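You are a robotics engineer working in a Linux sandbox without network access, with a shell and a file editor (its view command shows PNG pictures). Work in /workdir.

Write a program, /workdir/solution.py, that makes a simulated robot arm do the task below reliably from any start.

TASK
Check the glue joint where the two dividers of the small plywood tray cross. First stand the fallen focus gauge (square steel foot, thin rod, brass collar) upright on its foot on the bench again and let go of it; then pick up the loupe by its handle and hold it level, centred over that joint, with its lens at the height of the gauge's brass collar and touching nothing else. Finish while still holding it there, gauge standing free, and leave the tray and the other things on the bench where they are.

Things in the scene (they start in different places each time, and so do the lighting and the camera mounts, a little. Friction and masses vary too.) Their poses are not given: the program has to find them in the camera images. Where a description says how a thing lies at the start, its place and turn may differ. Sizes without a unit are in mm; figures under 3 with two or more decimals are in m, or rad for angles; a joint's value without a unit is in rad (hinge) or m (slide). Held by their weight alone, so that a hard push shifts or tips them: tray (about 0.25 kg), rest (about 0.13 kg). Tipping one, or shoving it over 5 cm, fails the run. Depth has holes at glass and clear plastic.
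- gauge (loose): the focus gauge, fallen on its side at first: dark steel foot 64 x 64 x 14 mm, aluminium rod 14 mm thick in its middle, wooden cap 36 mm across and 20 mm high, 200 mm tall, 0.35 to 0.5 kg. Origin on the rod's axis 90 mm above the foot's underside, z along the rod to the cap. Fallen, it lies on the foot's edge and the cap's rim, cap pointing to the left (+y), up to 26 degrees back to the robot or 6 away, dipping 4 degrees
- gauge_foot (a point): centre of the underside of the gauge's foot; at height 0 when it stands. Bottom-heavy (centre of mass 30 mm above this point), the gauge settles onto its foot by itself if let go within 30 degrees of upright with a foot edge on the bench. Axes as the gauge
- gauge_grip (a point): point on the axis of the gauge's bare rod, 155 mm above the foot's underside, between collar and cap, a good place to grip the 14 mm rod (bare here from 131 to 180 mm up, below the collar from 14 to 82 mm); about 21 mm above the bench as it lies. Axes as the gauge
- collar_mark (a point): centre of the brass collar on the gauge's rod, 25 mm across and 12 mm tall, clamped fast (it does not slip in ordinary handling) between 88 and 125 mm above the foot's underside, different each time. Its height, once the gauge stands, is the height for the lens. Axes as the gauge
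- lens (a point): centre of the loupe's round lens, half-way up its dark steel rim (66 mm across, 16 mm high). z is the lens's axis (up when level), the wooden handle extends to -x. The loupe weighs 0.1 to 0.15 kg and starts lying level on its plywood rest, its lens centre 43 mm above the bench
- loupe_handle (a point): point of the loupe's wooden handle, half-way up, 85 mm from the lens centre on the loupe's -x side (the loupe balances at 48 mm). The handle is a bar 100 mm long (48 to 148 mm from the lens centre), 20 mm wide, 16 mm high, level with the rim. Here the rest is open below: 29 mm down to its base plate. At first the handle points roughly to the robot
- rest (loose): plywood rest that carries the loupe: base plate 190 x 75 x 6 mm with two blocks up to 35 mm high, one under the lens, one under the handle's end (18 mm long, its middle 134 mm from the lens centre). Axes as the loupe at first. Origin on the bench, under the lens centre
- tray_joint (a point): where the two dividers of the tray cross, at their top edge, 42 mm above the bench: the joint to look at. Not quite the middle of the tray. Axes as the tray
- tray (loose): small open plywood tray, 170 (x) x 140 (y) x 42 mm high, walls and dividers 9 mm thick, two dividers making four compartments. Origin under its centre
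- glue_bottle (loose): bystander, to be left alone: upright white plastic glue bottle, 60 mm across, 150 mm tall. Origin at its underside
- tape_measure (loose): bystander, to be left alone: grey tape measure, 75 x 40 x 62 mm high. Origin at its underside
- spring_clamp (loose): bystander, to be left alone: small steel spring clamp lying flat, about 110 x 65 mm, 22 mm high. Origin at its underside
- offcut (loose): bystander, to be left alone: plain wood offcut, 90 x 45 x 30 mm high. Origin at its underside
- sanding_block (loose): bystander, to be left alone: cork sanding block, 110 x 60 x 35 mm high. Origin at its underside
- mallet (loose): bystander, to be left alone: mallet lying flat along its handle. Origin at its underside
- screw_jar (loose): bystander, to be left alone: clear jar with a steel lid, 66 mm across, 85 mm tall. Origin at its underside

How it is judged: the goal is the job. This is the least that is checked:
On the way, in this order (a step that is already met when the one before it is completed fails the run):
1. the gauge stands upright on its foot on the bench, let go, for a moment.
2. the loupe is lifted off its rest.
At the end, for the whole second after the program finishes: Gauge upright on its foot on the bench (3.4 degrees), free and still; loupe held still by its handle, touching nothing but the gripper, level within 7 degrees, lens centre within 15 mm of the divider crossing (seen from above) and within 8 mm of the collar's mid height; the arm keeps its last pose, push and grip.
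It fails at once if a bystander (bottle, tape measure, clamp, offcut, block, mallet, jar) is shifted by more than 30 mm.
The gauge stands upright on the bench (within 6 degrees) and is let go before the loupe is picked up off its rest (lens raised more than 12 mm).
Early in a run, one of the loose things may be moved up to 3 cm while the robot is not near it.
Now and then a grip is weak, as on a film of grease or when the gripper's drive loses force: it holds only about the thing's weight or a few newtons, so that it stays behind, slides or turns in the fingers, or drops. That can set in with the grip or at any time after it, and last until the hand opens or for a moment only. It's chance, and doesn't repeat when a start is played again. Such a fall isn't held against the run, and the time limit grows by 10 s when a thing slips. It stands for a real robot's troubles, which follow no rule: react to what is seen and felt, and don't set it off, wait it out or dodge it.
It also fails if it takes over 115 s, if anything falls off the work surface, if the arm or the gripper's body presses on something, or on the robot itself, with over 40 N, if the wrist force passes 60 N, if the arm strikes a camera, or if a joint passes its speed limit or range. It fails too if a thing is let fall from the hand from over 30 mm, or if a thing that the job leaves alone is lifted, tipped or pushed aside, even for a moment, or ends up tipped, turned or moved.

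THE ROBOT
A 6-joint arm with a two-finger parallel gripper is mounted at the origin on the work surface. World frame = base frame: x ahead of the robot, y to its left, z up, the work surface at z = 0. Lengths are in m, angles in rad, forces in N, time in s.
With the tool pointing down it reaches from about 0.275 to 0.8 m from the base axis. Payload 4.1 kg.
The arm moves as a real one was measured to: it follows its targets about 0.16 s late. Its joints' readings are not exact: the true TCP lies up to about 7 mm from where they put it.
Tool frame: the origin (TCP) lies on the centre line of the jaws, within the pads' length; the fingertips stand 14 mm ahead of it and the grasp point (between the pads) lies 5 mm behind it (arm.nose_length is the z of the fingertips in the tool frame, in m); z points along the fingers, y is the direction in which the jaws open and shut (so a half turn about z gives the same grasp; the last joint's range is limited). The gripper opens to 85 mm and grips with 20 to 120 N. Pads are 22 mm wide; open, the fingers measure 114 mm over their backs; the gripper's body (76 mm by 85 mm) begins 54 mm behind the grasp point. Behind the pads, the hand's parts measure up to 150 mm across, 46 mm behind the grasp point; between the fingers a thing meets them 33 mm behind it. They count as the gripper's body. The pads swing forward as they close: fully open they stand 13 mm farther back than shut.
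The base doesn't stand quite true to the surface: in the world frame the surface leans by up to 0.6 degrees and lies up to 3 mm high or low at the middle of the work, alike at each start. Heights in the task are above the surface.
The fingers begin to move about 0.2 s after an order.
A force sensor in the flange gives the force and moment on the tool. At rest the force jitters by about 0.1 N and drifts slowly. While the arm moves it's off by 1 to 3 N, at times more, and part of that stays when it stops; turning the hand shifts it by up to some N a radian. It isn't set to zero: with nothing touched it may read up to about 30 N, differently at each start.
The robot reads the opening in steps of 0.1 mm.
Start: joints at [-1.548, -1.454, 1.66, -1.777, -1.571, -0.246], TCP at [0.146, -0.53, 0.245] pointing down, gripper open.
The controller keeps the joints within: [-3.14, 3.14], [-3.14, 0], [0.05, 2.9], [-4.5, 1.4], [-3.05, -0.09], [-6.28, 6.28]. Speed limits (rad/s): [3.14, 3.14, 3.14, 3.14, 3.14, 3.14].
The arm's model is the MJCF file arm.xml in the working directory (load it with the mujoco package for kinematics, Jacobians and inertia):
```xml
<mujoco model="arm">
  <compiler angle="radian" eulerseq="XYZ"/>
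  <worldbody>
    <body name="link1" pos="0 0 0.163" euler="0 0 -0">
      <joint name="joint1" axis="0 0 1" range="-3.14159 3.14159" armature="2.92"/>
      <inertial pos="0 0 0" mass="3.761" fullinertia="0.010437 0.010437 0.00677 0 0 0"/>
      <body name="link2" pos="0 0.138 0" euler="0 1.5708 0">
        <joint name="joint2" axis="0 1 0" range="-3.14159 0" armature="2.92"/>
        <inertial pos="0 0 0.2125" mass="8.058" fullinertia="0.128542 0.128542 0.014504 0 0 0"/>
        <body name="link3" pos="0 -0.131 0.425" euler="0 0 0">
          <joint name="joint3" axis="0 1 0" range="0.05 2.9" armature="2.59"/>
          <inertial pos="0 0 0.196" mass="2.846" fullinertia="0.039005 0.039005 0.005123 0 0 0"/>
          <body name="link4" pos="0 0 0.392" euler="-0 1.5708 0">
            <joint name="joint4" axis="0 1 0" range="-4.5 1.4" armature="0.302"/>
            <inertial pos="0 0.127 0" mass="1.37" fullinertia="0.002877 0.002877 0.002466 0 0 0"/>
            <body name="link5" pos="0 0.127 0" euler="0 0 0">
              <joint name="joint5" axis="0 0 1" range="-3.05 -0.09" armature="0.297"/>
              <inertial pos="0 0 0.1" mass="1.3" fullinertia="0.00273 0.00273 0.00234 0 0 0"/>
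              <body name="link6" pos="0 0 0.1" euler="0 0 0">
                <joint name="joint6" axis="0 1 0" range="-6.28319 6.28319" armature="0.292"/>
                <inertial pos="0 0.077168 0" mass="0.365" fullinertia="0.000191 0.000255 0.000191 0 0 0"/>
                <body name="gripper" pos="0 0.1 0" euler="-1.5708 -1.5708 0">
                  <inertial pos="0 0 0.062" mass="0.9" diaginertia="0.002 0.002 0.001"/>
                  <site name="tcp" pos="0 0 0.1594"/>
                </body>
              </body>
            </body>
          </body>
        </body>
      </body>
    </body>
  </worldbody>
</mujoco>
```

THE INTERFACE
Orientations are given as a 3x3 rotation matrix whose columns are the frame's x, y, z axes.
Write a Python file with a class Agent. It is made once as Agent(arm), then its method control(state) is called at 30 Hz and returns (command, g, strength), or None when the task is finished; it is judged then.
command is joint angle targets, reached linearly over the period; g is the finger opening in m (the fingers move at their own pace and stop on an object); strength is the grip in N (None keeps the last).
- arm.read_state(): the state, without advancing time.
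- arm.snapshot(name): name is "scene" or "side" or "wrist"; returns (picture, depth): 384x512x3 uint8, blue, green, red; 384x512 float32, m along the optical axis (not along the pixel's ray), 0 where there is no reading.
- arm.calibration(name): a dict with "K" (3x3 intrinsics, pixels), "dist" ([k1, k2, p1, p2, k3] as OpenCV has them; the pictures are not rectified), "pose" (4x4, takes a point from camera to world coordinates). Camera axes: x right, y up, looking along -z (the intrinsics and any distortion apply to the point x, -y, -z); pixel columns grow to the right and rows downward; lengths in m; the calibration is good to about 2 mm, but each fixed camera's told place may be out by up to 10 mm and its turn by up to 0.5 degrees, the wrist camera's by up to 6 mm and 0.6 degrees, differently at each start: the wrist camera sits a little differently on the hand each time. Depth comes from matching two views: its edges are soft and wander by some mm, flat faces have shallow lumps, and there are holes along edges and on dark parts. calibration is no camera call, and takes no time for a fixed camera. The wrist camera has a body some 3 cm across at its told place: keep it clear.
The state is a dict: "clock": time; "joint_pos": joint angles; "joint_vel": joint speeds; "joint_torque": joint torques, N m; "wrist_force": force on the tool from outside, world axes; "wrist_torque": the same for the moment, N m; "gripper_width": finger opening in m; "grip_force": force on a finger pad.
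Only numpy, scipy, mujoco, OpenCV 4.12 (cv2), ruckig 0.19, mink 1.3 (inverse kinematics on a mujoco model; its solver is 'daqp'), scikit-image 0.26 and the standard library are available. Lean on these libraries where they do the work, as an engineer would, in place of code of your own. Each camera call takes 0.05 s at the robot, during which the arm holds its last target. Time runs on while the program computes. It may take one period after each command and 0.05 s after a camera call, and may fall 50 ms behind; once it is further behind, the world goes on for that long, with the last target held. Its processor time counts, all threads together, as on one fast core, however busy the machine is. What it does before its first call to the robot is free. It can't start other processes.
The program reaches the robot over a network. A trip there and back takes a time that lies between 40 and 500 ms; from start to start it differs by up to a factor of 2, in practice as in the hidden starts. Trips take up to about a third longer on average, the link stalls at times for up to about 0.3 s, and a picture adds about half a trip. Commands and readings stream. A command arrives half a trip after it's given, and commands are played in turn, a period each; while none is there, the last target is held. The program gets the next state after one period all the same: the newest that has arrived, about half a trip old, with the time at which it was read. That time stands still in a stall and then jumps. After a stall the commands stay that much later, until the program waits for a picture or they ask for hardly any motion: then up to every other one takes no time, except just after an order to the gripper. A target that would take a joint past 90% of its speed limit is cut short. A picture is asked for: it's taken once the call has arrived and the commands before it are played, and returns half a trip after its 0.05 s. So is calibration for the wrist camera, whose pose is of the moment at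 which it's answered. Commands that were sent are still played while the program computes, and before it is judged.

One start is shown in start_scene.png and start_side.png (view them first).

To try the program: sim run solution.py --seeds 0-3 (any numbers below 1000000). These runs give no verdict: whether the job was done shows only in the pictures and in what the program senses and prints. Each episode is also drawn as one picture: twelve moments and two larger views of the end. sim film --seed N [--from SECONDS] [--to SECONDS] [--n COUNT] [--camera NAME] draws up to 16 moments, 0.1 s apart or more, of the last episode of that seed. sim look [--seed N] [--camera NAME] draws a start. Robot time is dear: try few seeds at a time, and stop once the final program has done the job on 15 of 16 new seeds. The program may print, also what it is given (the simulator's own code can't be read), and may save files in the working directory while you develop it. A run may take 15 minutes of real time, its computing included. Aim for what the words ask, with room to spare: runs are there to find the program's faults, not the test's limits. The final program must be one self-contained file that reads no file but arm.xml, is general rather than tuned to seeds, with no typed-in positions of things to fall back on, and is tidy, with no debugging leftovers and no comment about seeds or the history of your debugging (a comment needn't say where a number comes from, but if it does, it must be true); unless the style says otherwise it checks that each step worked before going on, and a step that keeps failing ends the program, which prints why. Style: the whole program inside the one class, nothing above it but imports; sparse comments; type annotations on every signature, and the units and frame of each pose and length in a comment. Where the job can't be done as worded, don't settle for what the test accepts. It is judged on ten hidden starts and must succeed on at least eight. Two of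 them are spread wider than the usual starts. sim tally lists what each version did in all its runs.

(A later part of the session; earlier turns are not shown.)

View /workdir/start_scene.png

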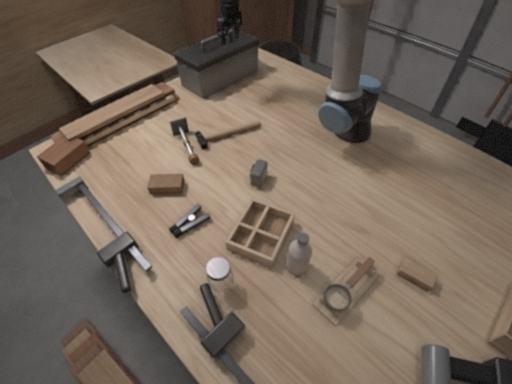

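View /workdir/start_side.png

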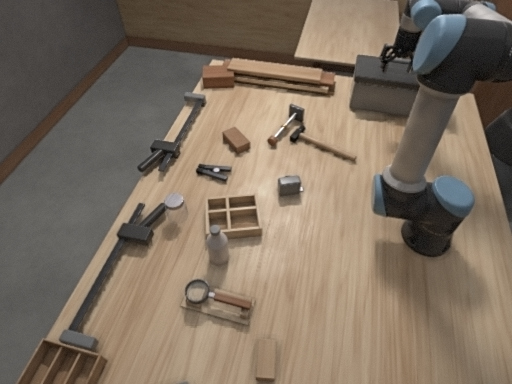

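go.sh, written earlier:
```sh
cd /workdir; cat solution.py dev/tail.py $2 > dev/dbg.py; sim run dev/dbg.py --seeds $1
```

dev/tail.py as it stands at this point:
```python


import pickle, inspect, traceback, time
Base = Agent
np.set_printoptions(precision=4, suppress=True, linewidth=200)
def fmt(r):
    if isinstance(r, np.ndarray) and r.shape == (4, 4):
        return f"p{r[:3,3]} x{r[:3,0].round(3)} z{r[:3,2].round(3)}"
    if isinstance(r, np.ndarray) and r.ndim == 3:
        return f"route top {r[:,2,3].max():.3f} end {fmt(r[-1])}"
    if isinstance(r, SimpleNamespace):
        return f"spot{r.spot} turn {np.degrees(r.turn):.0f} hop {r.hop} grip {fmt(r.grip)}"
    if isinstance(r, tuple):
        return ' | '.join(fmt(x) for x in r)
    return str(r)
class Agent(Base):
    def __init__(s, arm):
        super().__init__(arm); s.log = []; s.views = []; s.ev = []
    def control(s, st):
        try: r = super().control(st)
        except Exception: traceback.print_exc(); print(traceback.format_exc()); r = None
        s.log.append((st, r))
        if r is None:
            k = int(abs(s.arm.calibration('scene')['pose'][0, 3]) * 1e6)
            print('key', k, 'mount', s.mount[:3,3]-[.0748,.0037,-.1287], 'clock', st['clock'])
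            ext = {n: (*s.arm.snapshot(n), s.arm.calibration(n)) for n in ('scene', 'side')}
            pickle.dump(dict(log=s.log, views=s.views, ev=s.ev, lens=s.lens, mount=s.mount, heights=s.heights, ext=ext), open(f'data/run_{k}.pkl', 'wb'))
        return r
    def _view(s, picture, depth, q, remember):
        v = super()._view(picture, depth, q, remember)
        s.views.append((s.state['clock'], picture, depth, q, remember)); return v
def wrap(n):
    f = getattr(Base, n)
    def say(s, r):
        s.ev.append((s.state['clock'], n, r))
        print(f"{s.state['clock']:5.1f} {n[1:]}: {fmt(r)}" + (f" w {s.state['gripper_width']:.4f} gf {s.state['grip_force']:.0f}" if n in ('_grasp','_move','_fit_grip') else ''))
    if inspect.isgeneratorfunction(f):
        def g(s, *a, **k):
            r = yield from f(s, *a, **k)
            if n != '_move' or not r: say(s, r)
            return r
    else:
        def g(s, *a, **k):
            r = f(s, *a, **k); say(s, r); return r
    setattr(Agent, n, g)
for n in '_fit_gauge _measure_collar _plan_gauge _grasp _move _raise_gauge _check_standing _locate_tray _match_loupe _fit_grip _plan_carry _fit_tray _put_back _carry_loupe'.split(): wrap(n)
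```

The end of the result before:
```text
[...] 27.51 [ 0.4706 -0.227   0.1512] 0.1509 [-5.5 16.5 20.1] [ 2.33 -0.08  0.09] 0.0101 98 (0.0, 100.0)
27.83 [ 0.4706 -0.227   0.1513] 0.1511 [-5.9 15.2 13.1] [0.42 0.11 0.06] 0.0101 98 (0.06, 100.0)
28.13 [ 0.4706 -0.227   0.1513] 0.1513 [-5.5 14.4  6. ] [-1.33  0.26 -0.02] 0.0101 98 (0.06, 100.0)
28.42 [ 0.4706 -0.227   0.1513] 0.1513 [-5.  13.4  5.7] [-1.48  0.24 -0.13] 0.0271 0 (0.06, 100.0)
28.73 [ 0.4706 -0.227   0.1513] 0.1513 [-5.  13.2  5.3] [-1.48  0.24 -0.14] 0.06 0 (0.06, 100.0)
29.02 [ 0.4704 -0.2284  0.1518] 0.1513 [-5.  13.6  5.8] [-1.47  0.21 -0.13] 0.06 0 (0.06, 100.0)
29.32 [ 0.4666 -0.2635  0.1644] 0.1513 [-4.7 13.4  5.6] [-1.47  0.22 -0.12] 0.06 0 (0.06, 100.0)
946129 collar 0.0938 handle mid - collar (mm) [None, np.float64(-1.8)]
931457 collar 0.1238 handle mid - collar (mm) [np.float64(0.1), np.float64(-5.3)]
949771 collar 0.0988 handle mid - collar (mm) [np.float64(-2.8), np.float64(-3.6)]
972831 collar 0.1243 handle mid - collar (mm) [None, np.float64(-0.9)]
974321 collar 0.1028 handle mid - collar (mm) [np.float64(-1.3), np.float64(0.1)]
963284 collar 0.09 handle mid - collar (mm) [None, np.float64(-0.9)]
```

```bash
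cd /workdir; cat > dev/inj.py <<'E'

Logged = Agent
class Agent(Logged):
    # key prefix -> (trigger, delay ticks, opening, duration ticks)
    def __init__(s, arm):
        super().__init__(arm); s.n = 0; s.t0 = None; s.done = False
        s.mode = MODES[int(abs(arm.calibration('scene')['pose'][0, 3]) * 1e6)]; print('inject', s.mode)
    def control(s, st):
        r = super().control(st); s.n += 1
        trig, delay, g, dur = s.mode
        if s.t0 is None and any(e[1] == trig for e in s.ev): s.t0 = s.n
        if r and s.t0 and not s.done and s.n >= s.t0 + delay:
            if r[1] > 0 or s.n > s.t0 + delay + dur: s.done = True
            else: return r[0], g, r[2]
        return r
E
(cat dev/inj.py; echo "MODES={946129:('_grasp',35,.03,10),931457:('_plan_carry',50,.035,10),949771:('_plan_carry',85,.035,10),972831:('_plan_carry',60,.0200,999)}") > dev/i1.py; sed -i 's/ _plan_carry _fit_tray / _plan_carry /' dev/tail.py; bash dev/go.sh 1-4 dev/i1.py
```

```text
seed 1: ran (68.18 s, 3.65 s of it while the program computed)
  peaks (forces smoothed over 0.04 s; joint_speed as a share of its limit): {'wrist_N': 22.1, 'joint_speed': 0.44}
  printed:
    inject ('_grasp', 35, 0.03, 10)
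      8.3 match_loupe: p[ 0.532  -0.2232  0.043 ] x[1.   0.02 0.  ] z[0. 0. 1.]
     13.3 fit_gauge: p[0.5934 0.0928 0.033 ] x[0.027 0.07  0.997] z[ 0.36   0.93  -0.075]
     13.3 measure_collar: 0.09375000000000001
     13.3 plan_gauge: spot[0.6222 0.1672] turn 0 hop 0.0 grip p[ 0.0037 -0.0007  0.1494] x[ 0.337 -0.059 -0.94 ] z[-0.925  0.163 -0.342]
     15.5 fit_gauge: p[0.5934 0.0932 0.033 ] x[0.027 0.07  0.997] z[ 0.362  0.929 -0.075]
     19.5 grasp: True w 0.0106 gf 98
     21.5 move: False w 0.0300 gf 0
     24.2 raise_gauge: [0.6279 0.1816 0.    ]
     26.9 check_standing: False
    The gauge is not standing yet
     29.7 fit_gauge: p[0.4634 0.2049 0.033 ] x[-0.044  0.061  0.997] z[-0.586  0.807 -0.075]
     29.7 measure_collar: 0.09350000000000003
     29.7 plan_gauge: spot[0.4165 0.2694] turn 0 hop 0.0 grip p[0.0017 0.     0.149 ] x[ 0.5    0.    -0.866] z[-0.866  0.    -0.5  ]
     31.9 fit_gauge: p[0.4638 0.2045 0.033 ] x[-0.044  0.061  0.997] z[-0.586  0.807 -0.075]
     35.7 grasp: True w 0.0109 gf 98
     46.1 move: False w 0.0109 gf 99
     48.8 raise_gauge: [0.4165 0.2694 0.    ]
     51.0 fit_gauge: p[0.4205 0.2669 0.0009] x[0.818 0.574 0.017] z[-0.02  0.    1.  ]
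     51.0 check_standing: True
     53.4 locate_tray: p[ 0.5518 -0.0461  0.    ] x[0.969 0.248 0.   ] z[0. 0. 1.] | [ 0.0136 -0.0125]
     55.5 match_loupe: p[ 0.5332 -0.2236  0.043 ] x[ 1.    -0.007  0.   ] z[0. 0. 1.]
     59.6 grasp: True w 0.0190 gf 59
     61.3 fit_grip: p[-0.0679 -0.0004 -0.003 ] x[ 1.     0.    -0.001] z[-0.001 -0.    -1.   ] w 0.0190 gf 59
     61.3 plan_carry: route top 0.095 end p[ 0.5681 -0.0548  0.0935] x[ 1.    -0.007  0.   ] z[ 0. -0.  1.]
     64.4 fit_grip: p[-0.0679 -0.0003 -0.003 ] x[ 1.     0.    -0.001] z[-0.001 -0.    -1.   ] w 0.0190 gf 59
     65.4 fit_grip: p[-0.0679 -0.0003 -0.003 ] x[ 1.     0.    -0.001] z[-0.001 -0.    -1.   ] w 0.0190 gf 59
     65.4 carry_loupe: True
    Done: gauge standing, lens held over the joint 94 mm above the bench
    key 946129 mount [0.0019 0.0042 0.0018] clock 64.725
seed 2: ran (62.85 s, 3.3 s of it while the program computed)
  peaks (forces smoothed over 0.04 s; joint_speed as a share of its limit): {'wrist_N': 6.92, 'joint_speed': 0.44}
  printed:
    inject ('_plan_carry', 50, 0.035, 10)
      7.2 match_loupe: p[ 0.5903 -0.231   0.043 ] x[ 0.956 -0.294  0.   ] z[0. 0. 1.]
     11.1 fit_gauge: p[0.6432 0.1953 0.033 ] x[-0.014  0.074  0.997] z[-0.191  0.979 -0.075]
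     11.1 measure_collar: 0.12375000000000004
     11.1 plan_gauge: spot[0.608  0.2536] turn 0 hop 0.0 grip p[0.0017 0.     0.1539] x[ 0.5    0.    -0.866] z[-0.866  0.    -0.5  ]
     13.4 fit_gauge: p[0.6433 0.1962 0.033 ] x[-0.014  0.074  0.997] z[-0.192  0.978 -0.075]
     17.1 grasp: True w 0.0107 gf 98
     27.9 move: False w 0.0107 gf 98
     30.4 raise_gauge: [0.608  0.2535 0.    ]
     32.4 fit_gauge: p[ 0.6129  0.2488 -0.    ] x[0.982 0.188 0.004] z[-0.005  0.006  1.   ]
     32.4 check_standing: True
     34.2 locate_tray: p[0.5942 0.0362 0.    ] x[ 0.976 -0.218  0.   ] z[0. 0. 1.] | [ 0.0148 -0.0111]
     36.2 match_loupe: p[ 0.5883 -0.2303  0.043 ] x[ 0.949 -0.315  0.   ] z[0. 0. 1.]
     40.2 grasp: True w 0.0189 gf 59
     41.7 fit_grip: p[-0.0671 -0.0006 -0.0017] x[ 1.    -0.    -0.001] z[-0.001 -0.    -1.   ] w 0.0189 gf 58
     41.7 plan_carry: route top 0.124 end p[0.6062 0.0221 0.1238] x[ 0.949 -0.315  0.   ] z[ 0. -0.  1.]
     44.3 move: False w 0.0350 gf 0
     44.3 carry_loupe: False
    The loupe has slipped out
     47.9 match_loupe: p[ 0.587  -0.0968  0.0073] x[ 0.944 -0.329 -0.002] z[-0.03  -0.091  0.995]
     49.6 locate_tray: p[0.5951 0.039  0.    ] x[ 0.979 -0.206  0.   ] z[0. 0. 1.] | [ 0.0141 -0.0115]
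     51.5 match_loupe: p[ 0.5881 -0.0979  0.0075] x[ 0.938 -0.347 -0.002] z[0.006 0.01  1.   ]
     55.4 grasp: True w 0.0184 gf 60
     56.9 fit_grip: p[-0.067  -0.0002  0.0089] x[ 1.    -0.    -0.001] z[-0.001 -0.    -1.   ] w 0.0184 gf 59
     56.9 plan_carry: route top 0.124 end p[0.6065 0.0248 0.1238] x[ 0.938 -0.347  0.   ] z[-0. -0.  1.]
     59.8 fit_grip: p[-0.067  -0.0002  0.0089] x[ 1.    -0.    -0.002] z[-0.002 -0.    -1.   ] w 0.0184 gf 59
     60.5 fit_grip: p[-0.067  -0.0003  0.0089] x[ 1.    -0.    -0.001] z[-0.001 -0.    -1.   ] w 0.0184 gf 59
     60.5 carry_loupe: True
    Done: gauge standing, lens held over the joint 124 mm above the bench
    key 931457 mount [ 0.0041 -0.0008  0.0002] clock 60.0583
seed 3: ran (72.22 s, 3.8 s of it while the program computed)
  peaks (forces smoothed over 0.04 s; joint_speed as a share of its limit): {'wrist_N': 9.75, 'joint_speed': 0.44}
  printed:
    inject ('_plan_carry', 85, 0.035, 10)
      8.3 match_loupe: p[ 0.5323 -0.2321  0.043 ] x[ 0.979 -0.206  0.   ] z[0. 0. 1.]
     13.6 fit_gauge: p[0.5081 0.2727 0.033 ] x[0.004 0.075 0.997] z[ 0.049  0.996 -0.075]
     13.6 measure_collar: 0.09900000000000002
     13.6 plan_gauge: spot[0.5121 0.3524] turn 0 hop 0.0 grip p[0.0017 0.     0.149 ] x[ 0.5    0.    -0.866] z[-0.866  0.    -0.5  ]
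     15.7 fit_gauge: p[0.5084 0.2734 0.033 ] x[0.003 0.075 0.997] z[ 0.044  0.996 -0.075]
     19.6 grasp: True w 0.0107 gf 98
     30.3 move: False w 0.0106 gf 99
     33.1 raise_gauge: [0.5121 0.3524 0.    ]
     35.5 fit_gauge: p[ 0.5137  0.3563 -0.0001] x[ 0.999 -0.047  0.004] z[-0.004  0.001  1.   ]
     35.5 check_standing: True
     38.0 locate_tray: p[ 0.6797 -0.0117  0.    ] x[ 0.943 -0.334  0.   ] z[0. 0. 1.] | [ 0.0133 -0.012 ]
     40.2 match_loupe: p[ 0.5326 -0.2339  0.043 ] x[ 0.975 -0.222  0.   ] z[0. 0. 1.]
     44.3 grasp: True w 0.0189 gf 59
     46.0 fit_grip: p[-0.0677 -0.0003 -0.0017] x[1.    0.    0.001] z[ 0.001 -0.    -1.   ] w 0.0189 gf 59
     46.0 plan_carry: route top 0.099 end p[ 0.6882 -0.0275  0.099 ] x[ 0.975 -0.222  0.   ] z[ 0. -0.  1.]
     49.7 fit_grip: p[-0.0678 -0.0002 -0.0017] x[ 1.    -0.     0.001] z[ 0.001 -0.    -1.   ] w 0.0189 gf 59
     51.1 fit_grip: None w 0.0000 gf 0
     51.1 carry_loupe: False
    The loupe has slipped out
     55.0 match_loupe: p[ 0.6896 -0.0182  0.0498] x[ 0.984 -0.179  0.002] z[-0.007 -0.024  1.   ]
     56.9 locate_tray: p[ 0.6797 -0.0117  0.    ] x[ 0.94  -0.342  0.   ] z[0. 0. 1.] | [ 0.013  -0.0113]
     58.8 match_loupe: p[ 0.6901 -0.0192  0.0498] x[ 0.977 -0.215 -0.001] z[0.002 0.005 1.   ]
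     62.9 grasp: True w 0.0184 gf 60
     64.7 fit_grip: p[-0.0679 -0.      0.0116] x[0.996 0.    0.091] z[ 0.091 -0.    -0.996] w 0.0181 gf 64
     64.7 plan_carry: route top 0.099 end p[ 0.6881 -0.0268  0.099 ] x[ 0.977 -0.215  0.   ] z[ 0. -0.  1.]
     66.9 fit_grip: p[-0.0679 -0.      0.0115] x[0.996 0.    0.091] z[ 0.091 -0.    -0.996] w 0.0181 gf 64
     68.4 fit_grip: p[-0.0679 -0.      0.0116] x[0.996 0.    0.091] z[ 0.091 -0.    -0.996] w 0.0181 gf 64
     69.4 fit_grip: p[-0.0679 -0.      0.0116] x[ 0.996 -0.     0.092] z[ 0.092 -0.    -0.996] w 0.0181 gf 64
     69.4 carry_loupe: True
    Done: gauge standing, lens held over the joint 99 mm above the bench
    key 949771 mount [-0.0009 -0.0002  0.0034] clock 68.7
seed 4: ran (83.67 s, 3.71 s of it while the program computed)
  peaks (forces smoothed over 0.04 s; joint_speed as a share of its limit): {'wrist_N': 10.3, 'joint_speed': 0.44}
  printed:
    inject ('_plan_carry', 60, 0.02, 999)
      8.0 match_loupe: p[ 0.614  -0.3285  0.043 ] x[ 0.937 -0.349  0.   ] z[0. 0. 1.]
     13.0 fit_gauge: p[0.5067 0.2405 0.033 ] x[0.023 0.071 0.997] z[ 0.302  0.95  -0.075]
     13.0 measure_collar: 0.12450000000000004
     13.0 plan_gauge: spot[0.5309 0.3366] turn 0 hop 0.0 grip p[0.0017 0.     0.1543] x[ 0.5    0.    -0.866] z[-0.866  0.    -0.5  ]
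     15.3 fit_gauge: p[0.5067 0.2406 0.033 ] x[0.023 0.071 0.997] z[ 0.3    0.951 -0.075]
     19.1 grasp: True w 0.0107 gf 98
     30.0 move: False w 0.0107 gf 98
     32.8 raise_gauge: [0.531  0.3366 0.    ]
     35.2 fit_gauge: p[0.5328 0.3339 0.0003] x[0.288 0.958 0.004] z[-0.002 -0.004  1.   ]
     35.2 check_standing: True
     37.2 locate_tray: p[0.5579 0.1096 0.    ] x[0.971 0.239 0.   ] z[0. 0. 1.] | [ 0.014 -0.011]
     39.8 match_loupe: p[ 0.6147 -0.3297  0.043 ] x[ 0.933 -0.36   0.   ] z[0. 0. 1.]
    The grip is weak: gripping again
     46.6 grasp: True w 0.0189 gf 59
     48.4 fit_grip: p[-0.0677 -0.0003 -0.0022] x[ 1. -0. -0.] z[-0. -0. -1.] w 0.0189 gf 59
     48.4 plan_carry: route top 0.125 end p[0.5741 0.1023 0.1245] x[ 0.933 -0.36   0.   ] z[ 0. -0.  1.]
     53.2 fit_grip: None w 0.0200 gf 0
     53.2 carry_loupe: False
    The loupe is loose in the fingers: putting it back
     55.2 fit_grip: None w 0.0200 gf 0
     55.2 plan_carry: route top 0.175 end p[ 0.6147 -0.3297  0.083 ] x[ 0.933 -0.36  -0.   ] z[-0.  0.  1.]
     60.0 fit_grip: None w 0.0200 gf 0
     62.4 put_back: None
     66.2 match_loupe: p[ 0.5881 -0.0708  0.0071] x[ 0.94  -0.341 -0.004] z[0.027 0.064 0.998]
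     68.8 locate_tray: p[0.5577 0.1108 0.    ] x[0.971 0.239 0.   ] z[0. 0. 1.] | [ 0.0138 -0.0117]
     70.9 match_loupe: p[ 0.5889 -0.0734  0.0078] x[ 0.939 -0.345 -0.001] z[ 0.    -0.002  1.   ]
     75.1 grasp: True w 0.0184 gf 60
     76.8 fit_grip: p[-0.0675 -0.0001  0.0087] x[ 1.  0. -0.] z[-0. -0. -1.] w 0.0184 gf 59
     76.8 plan_carry: route top 0.125 end p[0.5738 0.1027 0.1245] x[ 0.939 -0.345 -0.   ] z[-0.  0.  1.]
     80.1 fit_grip: p[-0.0675 -0.0002  0.0088] x[ 1.     0.    -0.001] z[-0.001 -0.    -1.   ] w 0.0184 gf 59
     81.0 fit_grip: p[-0.0675 -0.0001  0.0088] x[ 1.     0.    -0.001] z[-0.001 -0.    -1.   ] w 0.0184 gf 59
     81.0 carry_loupe: True
    Done: gauge standing, lens held over the joint 125 mm above the bench
    key 972831 mount [-0.0014  0.     -0.0043] clock 80.375
seed 1 drawn, picture: /workdir/pics/film_28_1.png
seed 2 drawn, picture: /workdir/pics/film_28_2.png
seed 3 drawn, picture: /workdir/pics/film_28_3.png
seed 4 drawn, picture: /workdir/pics/film_28_4.png
4 run
```

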